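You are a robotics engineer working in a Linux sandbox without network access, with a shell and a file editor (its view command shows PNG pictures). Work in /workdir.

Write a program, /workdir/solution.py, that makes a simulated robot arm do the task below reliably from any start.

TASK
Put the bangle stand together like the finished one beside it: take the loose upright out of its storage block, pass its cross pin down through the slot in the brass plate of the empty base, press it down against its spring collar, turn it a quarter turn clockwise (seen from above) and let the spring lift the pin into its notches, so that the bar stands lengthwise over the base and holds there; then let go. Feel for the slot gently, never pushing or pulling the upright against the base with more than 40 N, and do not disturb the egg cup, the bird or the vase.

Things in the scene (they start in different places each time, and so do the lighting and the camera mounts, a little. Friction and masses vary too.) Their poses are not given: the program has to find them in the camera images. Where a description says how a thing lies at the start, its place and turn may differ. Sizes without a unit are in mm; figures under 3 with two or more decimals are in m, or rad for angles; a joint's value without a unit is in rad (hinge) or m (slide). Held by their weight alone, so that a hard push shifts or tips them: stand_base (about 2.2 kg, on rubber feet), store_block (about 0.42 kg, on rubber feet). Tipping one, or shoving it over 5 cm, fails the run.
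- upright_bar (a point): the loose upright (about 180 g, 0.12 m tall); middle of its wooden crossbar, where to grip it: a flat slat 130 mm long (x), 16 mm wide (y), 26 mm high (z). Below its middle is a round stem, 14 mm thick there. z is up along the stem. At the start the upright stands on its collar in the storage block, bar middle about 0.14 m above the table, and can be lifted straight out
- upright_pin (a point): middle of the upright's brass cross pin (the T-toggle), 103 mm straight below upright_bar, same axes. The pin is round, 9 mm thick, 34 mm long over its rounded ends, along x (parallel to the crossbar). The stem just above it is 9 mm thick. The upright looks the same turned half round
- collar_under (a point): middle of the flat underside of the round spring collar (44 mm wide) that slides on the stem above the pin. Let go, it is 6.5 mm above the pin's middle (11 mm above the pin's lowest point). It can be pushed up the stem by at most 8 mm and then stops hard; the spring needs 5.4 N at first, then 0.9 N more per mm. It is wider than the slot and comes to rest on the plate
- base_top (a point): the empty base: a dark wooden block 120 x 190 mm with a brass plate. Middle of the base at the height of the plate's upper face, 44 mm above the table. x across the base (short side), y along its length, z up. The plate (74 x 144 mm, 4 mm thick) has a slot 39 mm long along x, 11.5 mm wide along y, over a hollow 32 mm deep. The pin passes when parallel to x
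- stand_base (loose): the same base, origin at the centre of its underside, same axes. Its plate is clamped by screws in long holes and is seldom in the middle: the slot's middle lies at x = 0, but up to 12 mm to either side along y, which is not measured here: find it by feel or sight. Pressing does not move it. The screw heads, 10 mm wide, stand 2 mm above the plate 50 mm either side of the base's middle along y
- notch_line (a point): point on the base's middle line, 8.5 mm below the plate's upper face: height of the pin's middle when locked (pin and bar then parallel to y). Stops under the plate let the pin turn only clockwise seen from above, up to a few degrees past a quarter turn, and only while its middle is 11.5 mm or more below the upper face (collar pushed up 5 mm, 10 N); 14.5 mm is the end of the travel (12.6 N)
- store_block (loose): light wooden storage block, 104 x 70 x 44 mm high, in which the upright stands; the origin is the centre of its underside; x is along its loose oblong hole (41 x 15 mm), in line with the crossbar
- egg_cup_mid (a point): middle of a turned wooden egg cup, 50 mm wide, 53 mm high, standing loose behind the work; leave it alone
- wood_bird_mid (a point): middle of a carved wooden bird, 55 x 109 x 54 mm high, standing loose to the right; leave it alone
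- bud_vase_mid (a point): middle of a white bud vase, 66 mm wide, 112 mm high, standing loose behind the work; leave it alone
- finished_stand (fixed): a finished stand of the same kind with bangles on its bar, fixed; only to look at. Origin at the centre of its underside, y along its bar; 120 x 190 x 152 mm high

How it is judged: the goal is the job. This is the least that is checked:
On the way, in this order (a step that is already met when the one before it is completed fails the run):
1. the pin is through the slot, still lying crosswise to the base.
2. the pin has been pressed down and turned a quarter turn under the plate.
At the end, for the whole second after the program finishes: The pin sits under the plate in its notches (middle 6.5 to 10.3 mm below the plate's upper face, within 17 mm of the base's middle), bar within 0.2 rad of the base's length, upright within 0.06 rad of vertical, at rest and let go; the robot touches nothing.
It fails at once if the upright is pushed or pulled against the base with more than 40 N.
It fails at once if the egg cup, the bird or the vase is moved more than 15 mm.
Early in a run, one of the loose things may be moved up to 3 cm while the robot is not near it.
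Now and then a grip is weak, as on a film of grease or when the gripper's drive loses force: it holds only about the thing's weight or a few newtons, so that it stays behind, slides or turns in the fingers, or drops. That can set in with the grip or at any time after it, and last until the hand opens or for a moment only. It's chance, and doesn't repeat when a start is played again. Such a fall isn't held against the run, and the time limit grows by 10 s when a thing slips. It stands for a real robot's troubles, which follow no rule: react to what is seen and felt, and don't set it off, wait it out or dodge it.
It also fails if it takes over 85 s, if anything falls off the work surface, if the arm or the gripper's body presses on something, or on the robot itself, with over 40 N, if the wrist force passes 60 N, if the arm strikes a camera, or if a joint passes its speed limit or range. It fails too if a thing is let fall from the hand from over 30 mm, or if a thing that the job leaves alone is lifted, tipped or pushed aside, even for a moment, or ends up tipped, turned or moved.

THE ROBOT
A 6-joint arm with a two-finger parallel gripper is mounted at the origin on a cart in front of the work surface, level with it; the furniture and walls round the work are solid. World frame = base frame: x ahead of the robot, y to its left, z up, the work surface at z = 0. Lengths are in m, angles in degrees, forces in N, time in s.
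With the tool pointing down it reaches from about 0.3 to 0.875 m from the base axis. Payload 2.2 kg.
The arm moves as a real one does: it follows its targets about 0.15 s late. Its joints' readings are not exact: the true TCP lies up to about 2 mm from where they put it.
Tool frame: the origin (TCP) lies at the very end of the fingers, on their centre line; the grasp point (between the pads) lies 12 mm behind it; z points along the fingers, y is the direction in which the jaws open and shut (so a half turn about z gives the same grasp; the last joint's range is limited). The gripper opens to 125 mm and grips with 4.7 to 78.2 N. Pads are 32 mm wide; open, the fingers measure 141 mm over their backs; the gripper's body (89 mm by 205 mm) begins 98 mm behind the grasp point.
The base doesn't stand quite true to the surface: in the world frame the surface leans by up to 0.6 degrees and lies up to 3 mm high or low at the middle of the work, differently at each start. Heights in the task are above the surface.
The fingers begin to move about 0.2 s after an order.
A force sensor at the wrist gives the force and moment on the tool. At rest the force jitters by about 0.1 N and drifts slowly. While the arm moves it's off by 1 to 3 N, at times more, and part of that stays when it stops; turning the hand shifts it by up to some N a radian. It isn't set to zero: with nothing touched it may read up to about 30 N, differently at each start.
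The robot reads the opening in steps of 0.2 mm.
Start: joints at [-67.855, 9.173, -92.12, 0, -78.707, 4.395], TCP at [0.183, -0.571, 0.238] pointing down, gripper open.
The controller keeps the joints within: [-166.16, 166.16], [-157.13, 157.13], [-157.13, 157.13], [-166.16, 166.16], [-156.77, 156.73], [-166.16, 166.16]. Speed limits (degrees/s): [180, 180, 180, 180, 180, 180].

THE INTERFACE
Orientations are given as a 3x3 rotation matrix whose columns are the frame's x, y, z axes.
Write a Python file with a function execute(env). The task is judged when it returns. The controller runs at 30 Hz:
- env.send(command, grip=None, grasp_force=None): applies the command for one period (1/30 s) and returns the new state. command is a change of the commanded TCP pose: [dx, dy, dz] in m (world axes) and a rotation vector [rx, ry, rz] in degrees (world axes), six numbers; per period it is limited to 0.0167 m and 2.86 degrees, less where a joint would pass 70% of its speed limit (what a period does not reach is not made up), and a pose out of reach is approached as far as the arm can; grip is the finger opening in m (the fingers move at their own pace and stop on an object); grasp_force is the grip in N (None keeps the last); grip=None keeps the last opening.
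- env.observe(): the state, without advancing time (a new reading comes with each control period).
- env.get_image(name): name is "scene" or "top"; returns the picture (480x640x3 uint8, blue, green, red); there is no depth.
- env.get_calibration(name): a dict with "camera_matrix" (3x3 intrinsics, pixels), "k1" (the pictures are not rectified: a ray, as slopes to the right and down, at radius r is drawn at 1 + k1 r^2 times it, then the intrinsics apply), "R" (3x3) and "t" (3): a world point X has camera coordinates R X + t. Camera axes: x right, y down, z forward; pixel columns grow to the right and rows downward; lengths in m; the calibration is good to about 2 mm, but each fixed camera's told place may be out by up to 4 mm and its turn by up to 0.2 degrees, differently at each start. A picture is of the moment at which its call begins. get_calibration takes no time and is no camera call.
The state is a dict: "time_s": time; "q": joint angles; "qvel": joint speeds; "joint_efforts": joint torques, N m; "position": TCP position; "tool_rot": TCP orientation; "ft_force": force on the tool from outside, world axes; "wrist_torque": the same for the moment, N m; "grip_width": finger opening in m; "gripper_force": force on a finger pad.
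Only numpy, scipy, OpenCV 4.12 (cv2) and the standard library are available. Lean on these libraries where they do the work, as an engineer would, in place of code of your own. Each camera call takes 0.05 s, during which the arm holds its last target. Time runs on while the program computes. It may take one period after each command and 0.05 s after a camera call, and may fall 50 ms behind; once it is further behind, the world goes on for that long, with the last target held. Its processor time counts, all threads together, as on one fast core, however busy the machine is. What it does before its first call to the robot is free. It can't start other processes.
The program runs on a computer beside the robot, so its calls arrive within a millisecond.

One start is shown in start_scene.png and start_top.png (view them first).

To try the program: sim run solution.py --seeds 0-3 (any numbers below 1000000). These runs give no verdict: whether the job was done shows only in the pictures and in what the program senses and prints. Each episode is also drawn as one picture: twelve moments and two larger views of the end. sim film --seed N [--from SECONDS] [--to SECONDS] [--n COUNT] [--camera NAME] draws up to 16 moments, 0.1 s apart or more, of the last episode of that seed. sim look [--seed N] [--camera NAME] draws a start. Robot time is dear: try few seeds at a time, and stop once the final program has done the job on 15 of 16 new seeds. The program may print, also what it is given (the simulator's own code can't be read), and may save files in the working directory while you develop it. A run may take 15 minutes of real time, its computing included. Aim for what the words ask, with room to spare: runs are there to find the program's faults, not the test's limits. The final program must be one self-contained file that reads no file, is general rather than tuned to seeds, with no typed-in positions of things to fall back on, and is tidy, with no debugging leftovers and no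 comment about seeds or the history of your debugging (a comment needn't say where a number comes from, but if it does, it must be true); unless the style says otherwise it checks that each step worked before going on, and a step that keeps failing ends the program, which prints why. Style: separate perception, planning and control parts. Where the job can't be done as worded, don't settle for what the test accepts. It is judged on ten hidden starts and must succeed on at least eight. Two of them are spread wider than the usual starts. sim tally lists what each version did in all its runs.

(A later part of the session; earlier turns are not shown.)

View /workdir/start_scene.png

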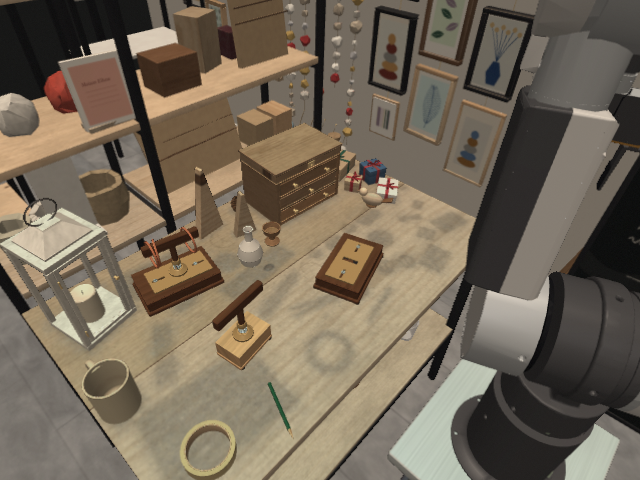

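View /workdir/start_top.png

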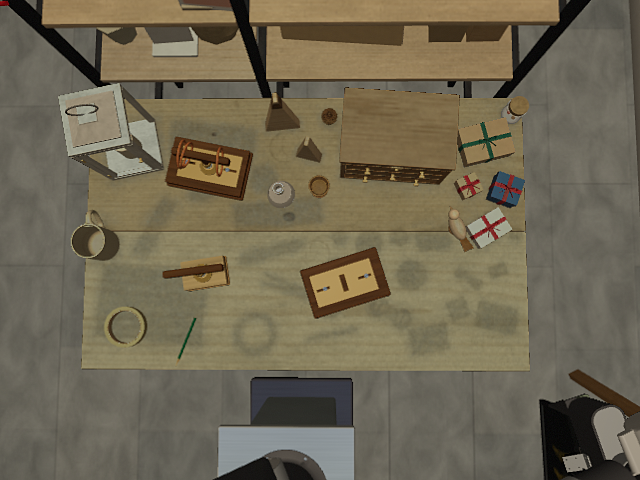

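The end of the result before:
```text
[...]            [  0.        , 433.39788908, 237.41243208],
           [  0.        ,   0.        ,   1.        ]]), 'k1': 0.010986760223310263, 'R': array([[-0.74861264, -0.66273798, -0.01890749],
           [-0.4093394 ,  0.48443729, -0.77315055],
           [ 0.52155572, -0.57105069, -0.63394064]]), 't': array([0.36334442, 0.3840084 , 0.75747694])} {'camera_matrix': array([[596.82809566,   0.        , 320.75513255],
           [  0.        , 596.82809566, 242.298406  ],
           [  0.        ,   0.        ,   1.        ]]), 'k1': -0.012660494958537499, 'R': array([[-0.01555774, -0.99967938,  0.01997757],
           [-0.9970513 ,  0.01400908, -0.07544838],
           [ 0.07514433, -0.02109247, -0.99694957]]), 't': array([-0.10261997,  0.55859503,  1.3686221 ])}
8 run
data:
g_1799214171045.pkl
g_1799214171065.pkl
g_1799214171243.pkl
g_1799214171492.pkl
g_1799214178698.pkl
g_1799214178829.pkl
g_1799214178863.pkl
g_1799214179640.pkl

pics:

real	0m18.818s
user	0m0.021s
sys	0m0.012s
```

```bash
cd /workdir; cat > v.py <<'E'
import pickle,glob,cv2,numpy as np
fs=sorted(glob.glob('data/g_*.pkl'))
D=[pickle.load(open(f,'rb')) for f in fs]
cv2.imwrite('pics/tops.png',np.vstack([np.hstack([d['top'][60:400,60:560] for d in D[i:i+3]]+[np.zeros((340,500,3),np.uint8)]*(3-len(D[i:i+3]))) for i in (0,3,6)]))
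cv2.imwrite('pics/scenes.png',np.vstack([np.hstack([d['scene'][120:460,50:550] for d in D[i:i+3]]+[np.zeros((340,500,3),np.uint8)]*(3-len(D[i:i+3]))) for i in (0,3,6)]))
d=D[0]
print(np.abs(d['top'].astype(int)-d['top2']).mean())
for n in('top','scene'):
  c=d[n+'_cal'];print(-c['R'].T@c['t'])
E
python3 v.py
```

View /workdir/pics/tops.png

View /workdir/pics/scenes.png

```text
0.5691254340277778
[ 0.43986719 -0.09794567  1.43836589]
[0.04503553 0.48131097 0.79381847]
```

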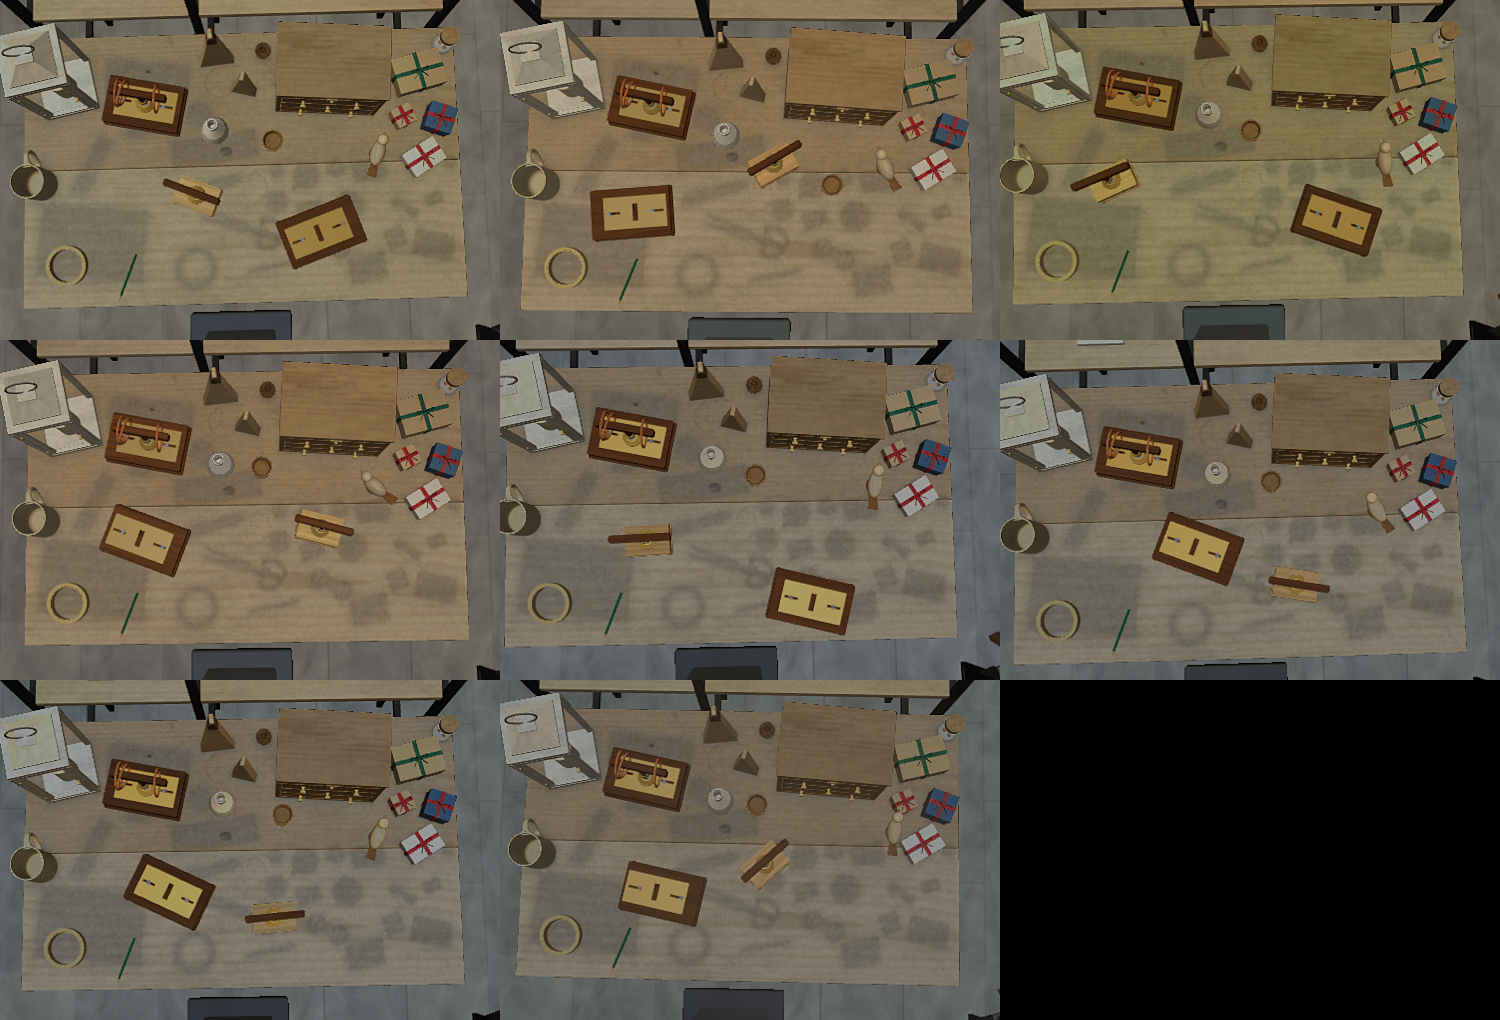

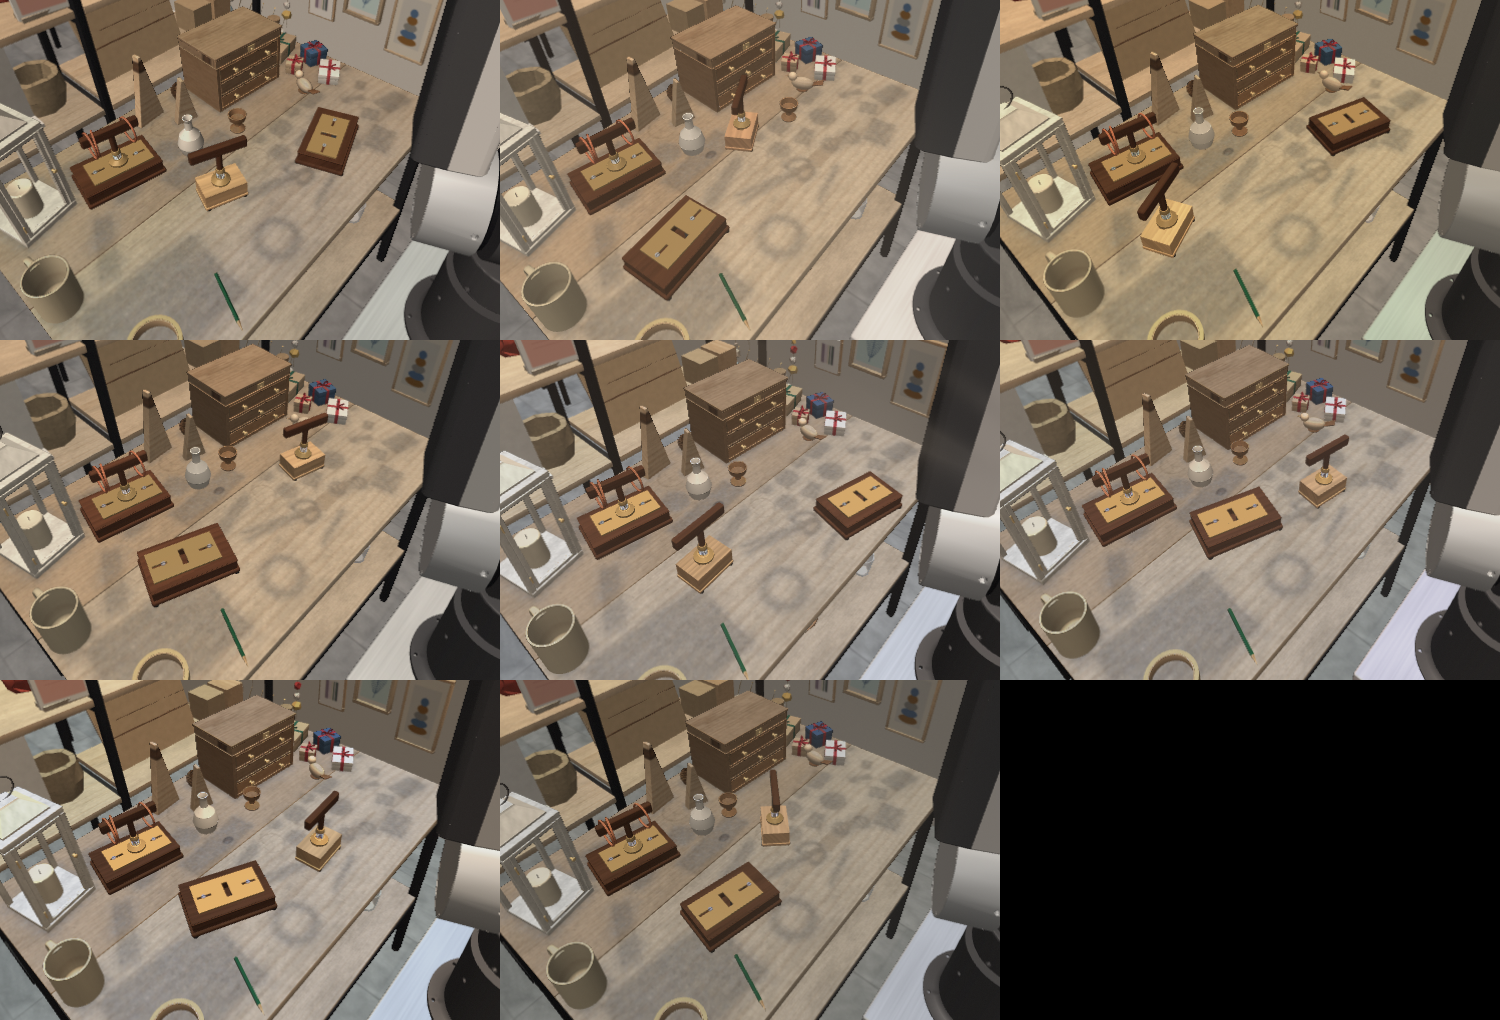

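```bash
cd /workdir; cat > v2.py <<'E'
import pickle,glob,cv2,numpy as np
fs=sorted(glob.glob('data/g_*.pkl'))
D=[pickle.load(open(f,'rb')) for f in fs]
def crop(im,x,y,r=60,s=4): return cv2.resize(im[y-r:y+r,x-r:x+r],None,fx=s,fy=s,interpolation=cv2.INTER_NEAREST)
rows=[]
rows.append(np.hstack([crop(D[0]['top'],381,291),crop(D[0]['top'],255,255),crop(D[0]['scene'],378,260),crop(D[0]['scene'],270,290)]))
rows.append(np.hstack([crop(D[1]['top'],193,272),crop(D[1]['top'],335,222),crop(D[1]['scene'],226,365),crop(D[1]['scene'],290,230)]))
cv2.imwrite('pics/z.png',np.vstack(rows))
E
python3 v2.py
```

View /workdir/pics/z.png

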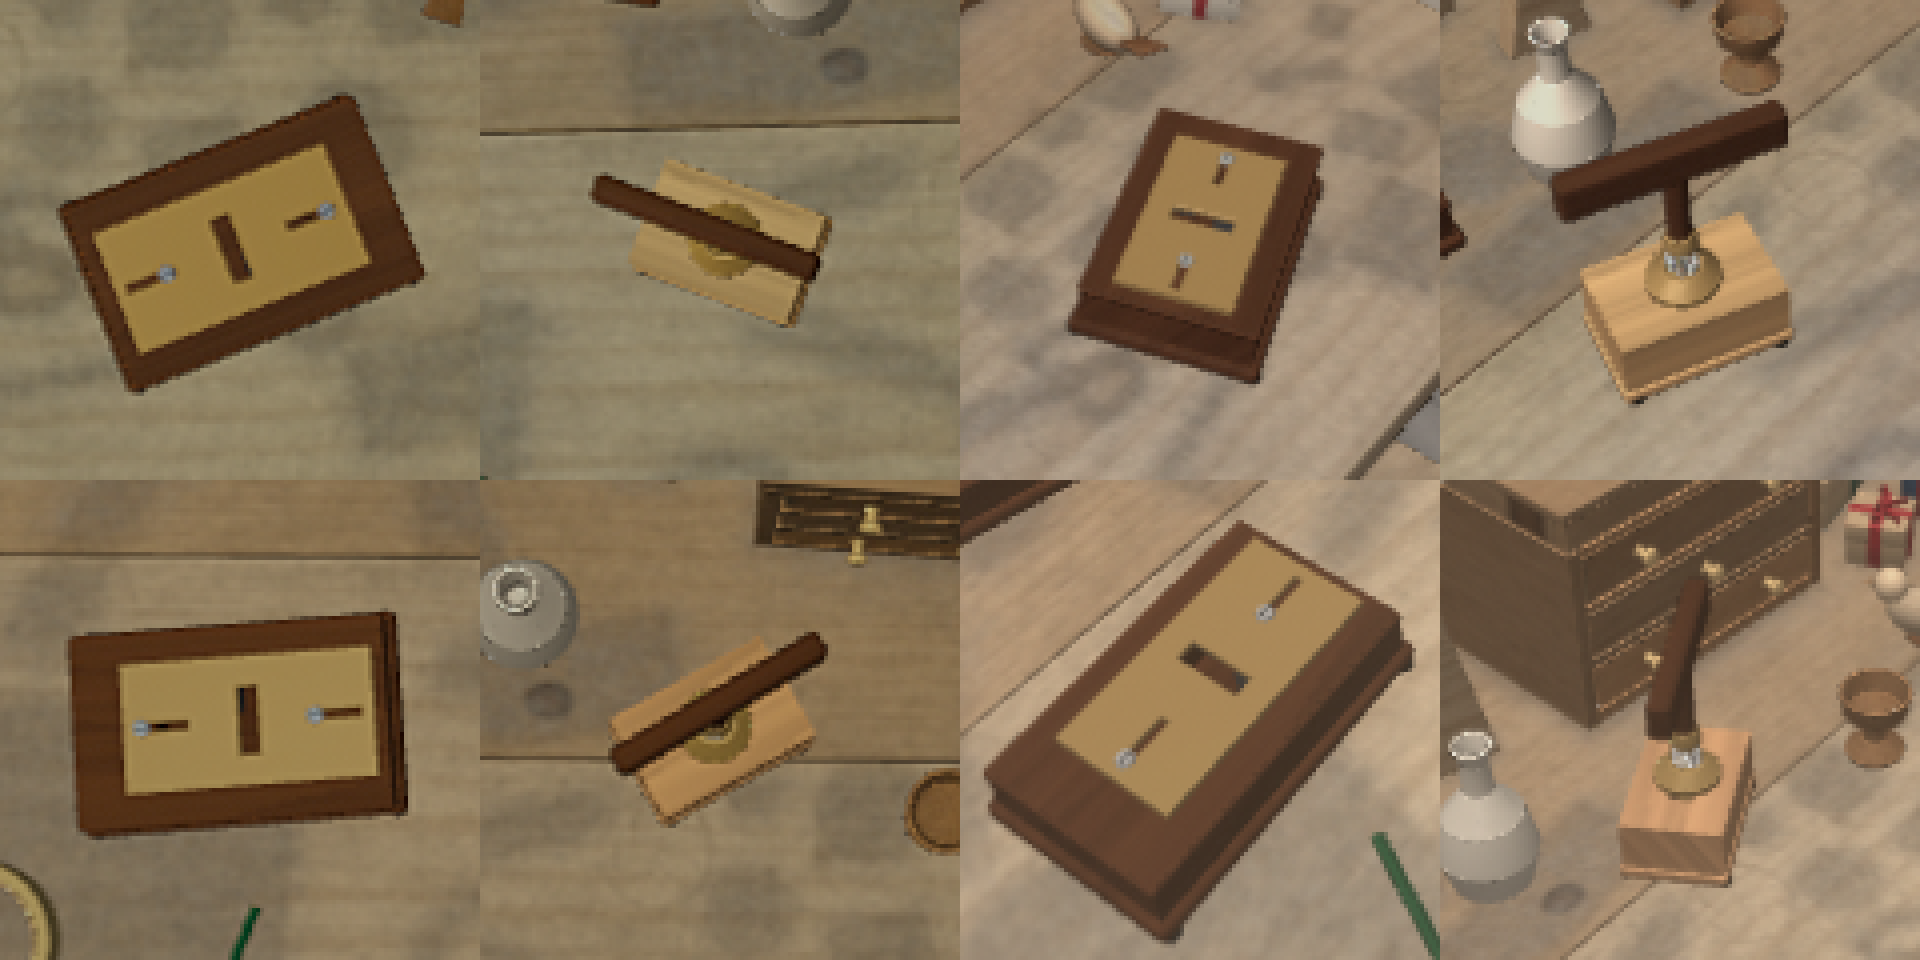

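```bash
cd /workdir; cat > p1.py <<'E'
import pickle,glob,cv2,numpy as np,time
from scipy.spatial.transform import Rotation as Rot
fs=sorted(glob.glob('data/g_*.pkl'))
D=[pickle.load(open(f,'rb')) for f in fs]
def proj(c,X):
    P=X@c['R'].T+c['t']; s=P[...,:2]/P[...,2:]; s=s*(1+c['k1']*(s**2).sum(-1,keepdims=True))
    K=c['camera_matrix']; return s*K[0,0]+K[:2,2]
def ortho(im,c,z,res=0.002):
    xs=np.arange(0.2,0.9,res); ys=np.arange(-0.6,0.6,res)
    X=np.stack([*np.meshgrid(xs,ys,indexing='ij'),np.full((len(xs),len(ys)),z)],-1)
    uv=proj(c,X).astype(np.float32)
    return cv2.remap(im,uv,None,cv2.INTER_LINEAR)
out=[]
for d in D[:6]:
    row=[]
    for n in ('top','scene'):
        o=ortho(d[n],d[n+'_cal'],0.0); med=np.median(o[50:250,150:450].reshape(-1,3),0)
        im=d[n].astype(np.float32)/med
        b,g,r=cv2.split(im)
        f=np.clip((r/(g+.02)-1)*1.6,0,1)
        row+= [f[80:400,40:540],np.clip(g[80:400,40:540],0,1.5)/1.5]
        print(n,med)
    out.append(np.hstack(row))
cv2.imwrite('pics/f.png',np.vstack(out[:4])*255)
E
python3 p1.py
```

View /workdir/pics/f.png

```text
top [ 93. 121. 134.]
scene [114. 134. 154.]
top [ 88. 118. 138.]
scene [123. 148. 172.]
top [ 82. 117. 129.]
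scene [115. 148. 173.]
top [ 88. 115. 135.]
scene [118. 144. 170.]
top [ 93. 110. 121.]
scene [131. 148. 165.]
top [ 92. 109. 119.]
scene [130. 146. 161.]
[ WARN:0@0.756] global loadsave.cpp:1063 imwrite_ Unsupported depth image for selected encoder is fallbacked to CV_8U.
```

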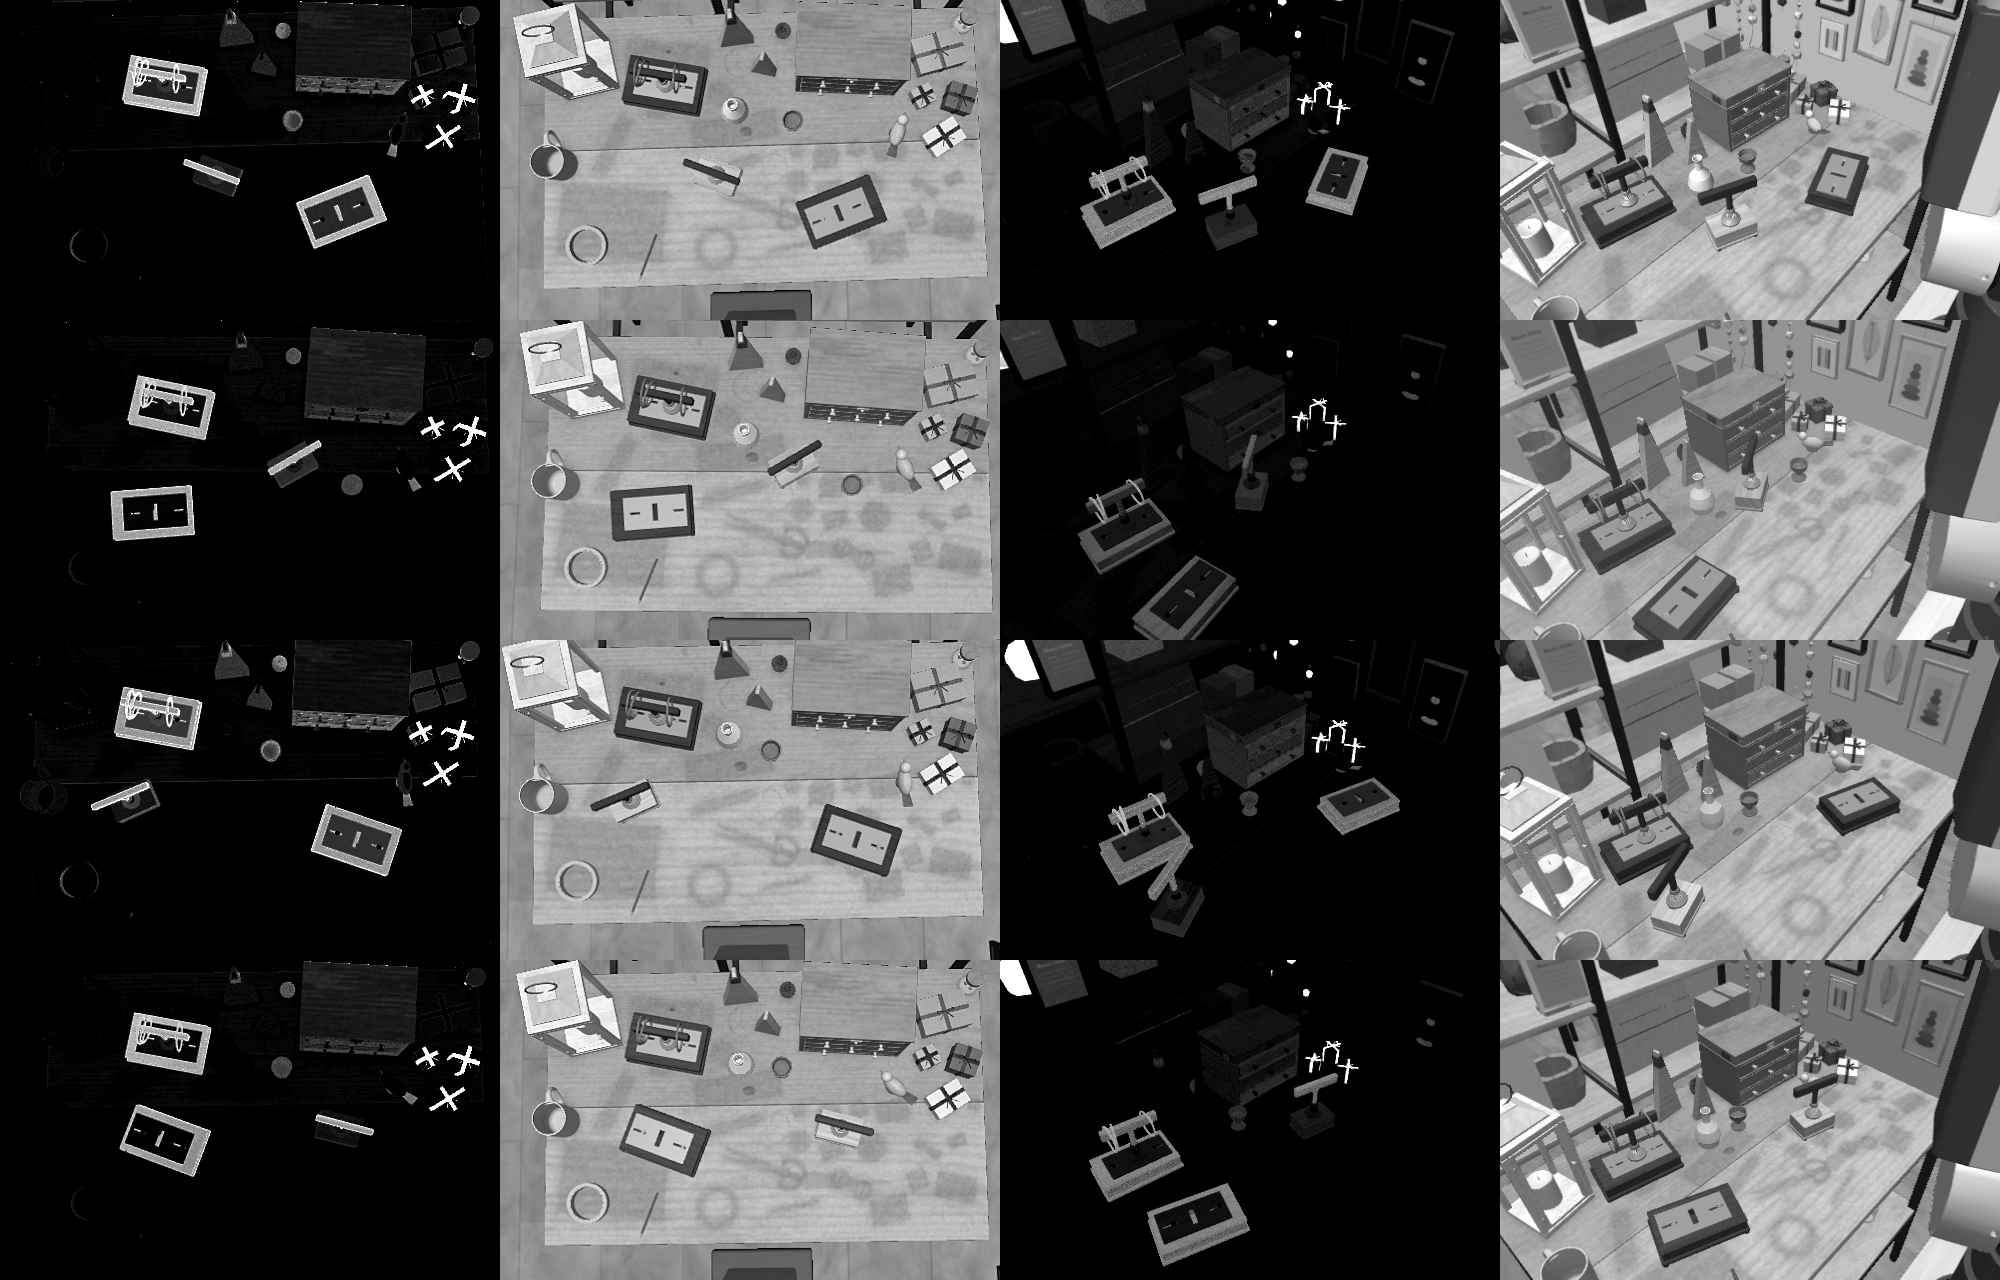

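```bash
cd /workdir; cat > perc0.py <<'E'
import itertools
import cv2, numpy as np
from scipy.optimize import least_squares
from scipy.spatial.transform import Rotation as Rot
PLATE_Z=.044; BAR_Z=.1405
def pose(p,R=None,yaw=0):
    T=np.eye(4); T[:3,:3]=Rot.from_euler('z',yaw).as_matrix() if R is None else R; T[:3,3]=p; return T
def apply(T,P): return P@T[:3,:3].T+T[:3,3]
class View:
    def __init__(s,im,c):
        s.c=c; s.im=im; s.eye=-c['R'].T@c['t']
        med=np.median(s.ortho(im,0,.01)[0].reshape(-1,3),0)
        f=im.astype(np.float32)/med.astype(np.float32)
        s.g=np.ascontiguousarray(f[...,1]); s.red=f[...,2]/(f[...,1]+.02)
        s.wood=((s.red>1.15)&(s.g<.62)).astype(np.float32)
    def proj(s,X):
        c=s.c;P=X@c['R'].T+c['t']; q=P[...,:2]/P[...,2:]; q=q*(1+c['k1']*(q**2).sum(-1,keepdims=True))
        K=c['camera_matrix']; return q*K[0,0]+K[:2,2]
    def ortho(s,im,z,res):
        xs=np.arange(0.22,0.85,res); ys=np.arange(-0.55,0.55,res)
        X=np.stack([*np.meshgrid(xs,ys,indexing='ij'),np.full((len(xs),len(ys)),z)],-1)
        return cv2.remap(im,s.proj(X).astype(np.float32),None,cv2.INTER_LINEAR),X
def match(v,z,shape,half,res=.003):
    o,X=v.ortho(v.wood,z,res); n=int(half/res); a=np.arange(-n,n+1)*res
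    gx,gy=np.meshgrid(a,a,indexing='ij'); best=(-9,)
    for yaw in np.radians(np.arange(0,180,4)):
        c,s=np.cos(yaw),np.sin(yaw); pos,neg=shape(np.abs(c*gx+s*gy),np.abs(-s*gx+c*gy))
        r=cv2.filter2D(o,-1,(pos/pos.sum()-neg/neg.sum()).astype(np.float32),borderType=cv2.BORDER_CONSTANT)
        _,m,_,(j,i)=cv2.minMaxLoc(r)
        if m>best[0]: best=(m,X[i,j],yaw)
    return best
def plate_shape(x,y):
    inner=(x<.034)&(y<.069); rim=(x<.052)&(y<.080)&~((x<.040)&(y<.075)); slot=(x<.018)&(y<.005)
    return rim|slot, inner&~slot
def bar_shape(x,y):
    return (x<.062)&(y<.006),(x<.082)&(y<.024)&~((x<.072)&(y<.014))
def seg(a,b,out,step=.003):
    a,b=np.array(a,float),np.array(b,float); L=np.linalg.norm(b-a); n=max(2,int(L/step))
    return np.hstack([np.linspace(a,b,n),np.tile((b-a)/L,(n,1)),np.tile(out,(n,1))])
def plate_edges(eye):
    e=[]
    for s in(-1,1):
        e+=[seg((s*.037,-.068,0),(s*.037,.068,0),(-s,0,0)),seg((-.033,s*.072,0),(.033,s*.072,0),(0,-s,0))]
    return np.vstack(e)
H=np.array([.065,.008,.013])
def upright_edges(eye):
    e=[];I=np.eye(3)
    for k in range(3):
        i,j=[a for a in range(3) if a!=k]
        for si,sj in itertools.product((-1,1),repeat=2):
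            if (si*eye[i]>H[i])!=(sj*eye[j]>H[j]):
                m=si*H[i]*I[i]+sj*H[j]*I[j]; d=(H[k]-.003)*I[k]
                e.append(seg(m-d,m+d,si*I[i]+sj*I[j],.003 if k==0 else .002))
    side=np.cross(eye,I[2]); side/=np.linalg.norm(side)
    if abs(eye[2])<.9*np.linalg.norm(eye):
      for s in(-1,1): e.append(seg(s*.007*side-.025*I[2],s*.007*side-.055*I[2],s*side,.002))
    return np.vstack(e)
def measure(v,T,model,reach):
    E=model(apply(np.linalg.inv(T),v.eye)); P=E[:,:3]
    u=v.proj(apply(T,P)); t=v.proj(apply(T,P+1e-3*E[:,3:6]))-u; o=v.proj(apply(T,P+1e-3*E[:,6:]))-u
    n=np.c_[t[:,1],-t[:,0]]/np.linalg.norm(t,axis=1,keepdims=True); n*=np.sign((n*o).sum(1,keepdims=True))
    s=np.arange(-reach-1.5,reach+1.51,.25)
    pr=cv2.remap(v.g,(u[:,None]+s[None,:,None]*n[:,None]).astype(np.float32),None,cv2.INTER_LINEAR)
    g=pr[:,6:]-pr[:,:-6]; sc=s[3:-3]
    k=np.argmax(g[:,3:-3],1)+3; idx=k[:,None]+np.arange(-3,4); r=np.arange(len(k))[:,None]
    w=np.clip(g[r,idx]-.5*g[r,k[:,None]],0,None)+1e-9; d=(w*sc[idx]).sum(1)/w.sum(1)
    ok=g[r[:,0],k]>.12
    return P[ok],(u+d[:,None]*n)[ok],n[ok],ok.mean()
def fit(views,T,model,free):
    for reach in(5,3,2):
        M=[measure(v,T,model,reach) for v in views]
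        def mk(x):
            p=np.zeros(4);p[free]=x; return T@pose(p[:3]*1e-3,yaw=p[3]*.01)
        def f(x): return np.concatenate([((v.proj(apply(mk(x),P))-u)*n).sum(1) for v,(P,u,n,_) in zip(views,M)])
        r=least_squares(f,np.zeros(len(free)),loss='cauchy',f_scale=.4); T=mk(r.x)
    return T,r.fun,M
if __name__=='__main__':
    import pickle,glob,time
    np.set_printoptions(precision=2,suppress=True,linewidth=150)
    tiles=[]
    for f in sorted(glob.glob('data/g_*.pkl')):
        d=pickle.load(open(f,'rb')); t0=time.process_time()
        V=[View(d[n],d[n+'_cal']) for n in('top','scene')];row=[]
        for z,sh,half,model,dz in((PLATE_Z,plate_shape,.1,plate_edges,0),(BAR_Z+.005,bar_shape,.09,upright_edges,-.005)):
            m,p,yaw=match(V[0],z,sh,half); T=pose(p+[0,0,dz],yaw=yaw); s='%.2f'%m
            for v in V:
                T,r,M=fit([v],T,model,[0,1,3])
                s+=' | %s %.2f med %.2f mean %.2f ok %.2f'%(T[:2,3]*1e3,np.degrees(np.arctan2(T[1,0],T[0,0])),np.median(abs(r)),np.median(r),M[0][3])
                c=v.proj(T[:3,3]).astype(int); S=5;R=48
                im=cv2.resize(v.im[c[1]-R:c[1]+R,c[0]-R:c[0]+R],None,fx=S,fy=S,interpolation=cv2.INTER_NEAREST)
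                for P,col in((M[0][1],(0,0,255)),(v.proj(apply(T,M[0][0])),(0,255,0))):
                    for q in P: cv2.circle(im,tuple(np.round((q-c+R+.5)*S-.5).astype(int)),1,col,-1)
                row.append(im)
            print(s)
        tiles.append(np.hstack(row)); print(time.process_time()-t0)
    cv2.imwrite('pics/fit.png',np.vstack(tiles[:3]))
E
python3 perc0.py
```

View /workdir/pics/fit.png

```text
0.96 | [ 443.95 -215.65] 19.82 med 0.11 mean 0.11 ok 1.00 | [ 436.53 -205.64] 19.76 med 0.09 mean -0.04 ok 1.00
0.99 | [541.16  66.99] 67.66 med 0.17 mean 0.10 ok 1.00 | [535.92  70.11] 67.91 med 0.38 mean 0.35 ok 0.98
0.7400152630000001
0.96 | [513.88 218.22] 4.68 med 0.23 mean 0.23 ok 1.00 | [509.23 214.2 ] 4.45 med 0.13 mean 0.13 ok 1.00
1.00 | [ 627.22 -101.48] 120.94 med 0.30 mean 0.28 ok 1.00 | [ 622.64 -106.67] 121.44 med 0.24 mean 0.05 ok 0.69
0.6533061780000002
0.96 | [ 462.81 -263.33] 160.07 med 0.12 mean 0.12 ok 1.00 | [ 466.29 -264.75] 160.30 med 0.06 mean -0.04 ok 1.00
0.98 | [564.59 250.94] 110.73 med 0.37 mean 0.34 ok 1.00 | [568.06 247.66] 114.00 med 0.30 mean 0.19 ok 0.76
0.4711829980000002
0.96 | [528.81 200.79] 158.97 med 0.11 mean 0.11 ok 1.00 | [530.24 205.  ] 158.74 med 0.09 mean 0.07 ok 1.00
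0.99 | [ 546.58 -220.81] 74.37 med 0.26 mean 0.24 ok 1.00 | [ 547.58 -215.6 ] 76.97 med 0.37 mean 0.32 ok 0.98
0.5890330850000001
0.96 | [ 372.19 -224.03] 166.02 med 0.12 mean 0.12 ok 1.00 | [ 369.96 -221.68] 165.39 med 0.11 mean -0.03 ok 1.00
0.99 | [519.13 149.25] 91.94 med 0.16 mean 0.12 ok 1.00 | [521.31 148.98] 93.62 med 0.33 mean 0.32 ok 0.96
0.5662110269999996
0.96 | [539.86  63.22] 158.21 med 0.13 mean 0.13 ok 1.00 | [542.5   56.71] 158.61 med 0.10 mean 0.10 ok 1.00
0.99 | [ 447.47 -167.81] 79.18 med 0.15 mean 0.07 ok 1.00 | [ 451.18 -177.25] 81.06 med 0.33 mean 0.31 ok 0.96
0.4471535640000006
0.96 | [510.75 131.86] 154.16 med 0.19 mean 0.19 ok 1.00 | [512.74 130.37] 154.18 med 0.08 mean 0.06 ok 1.00
0.96 | [ 446.01 -115.5 ] 94.77 med 0.13 mean 0.10 ok 1.00 | [ 447.4  -115.29] 96.71 med 0.43 mean 0.38 ok 0.93
0.4417696910000002
0.92 | [486.26 152.9 ] 168.49 med 0.15 mean 0.15 ok 1.00 | [494.29 153.39] 168.51 med 0.14 mean 0.13 ok 1.00
0.99 | [ 557.82 -101.19] 133.02 med 0.13 mean 0.10 ok 1.00 | [ 564.74 -100.53] 132.43 med 0.13 mean -0.05 ok 1.00
0.43889270699999994
```

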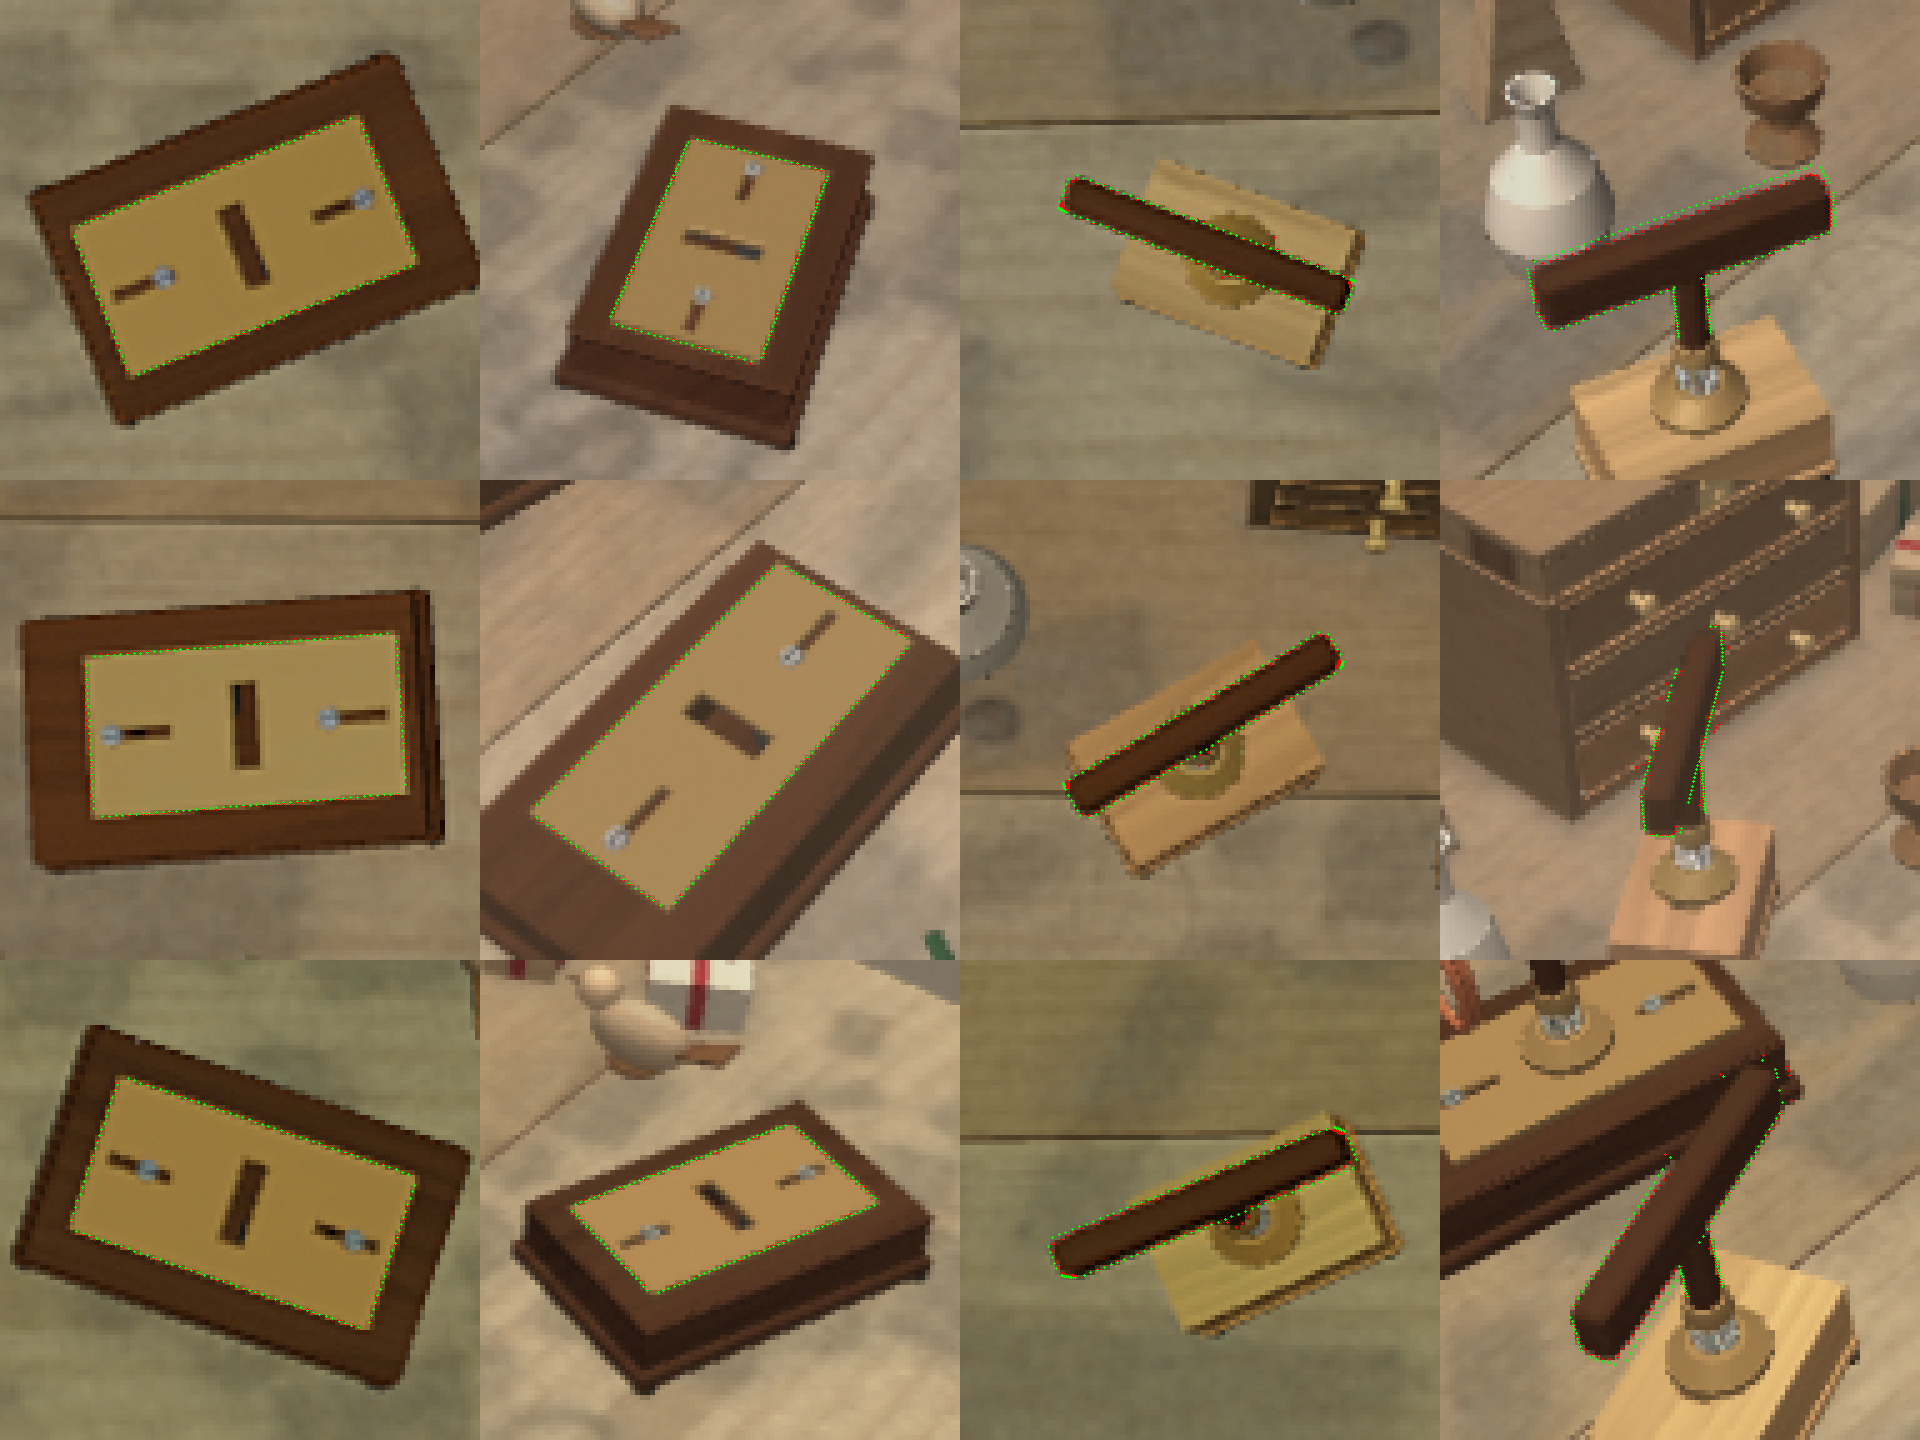

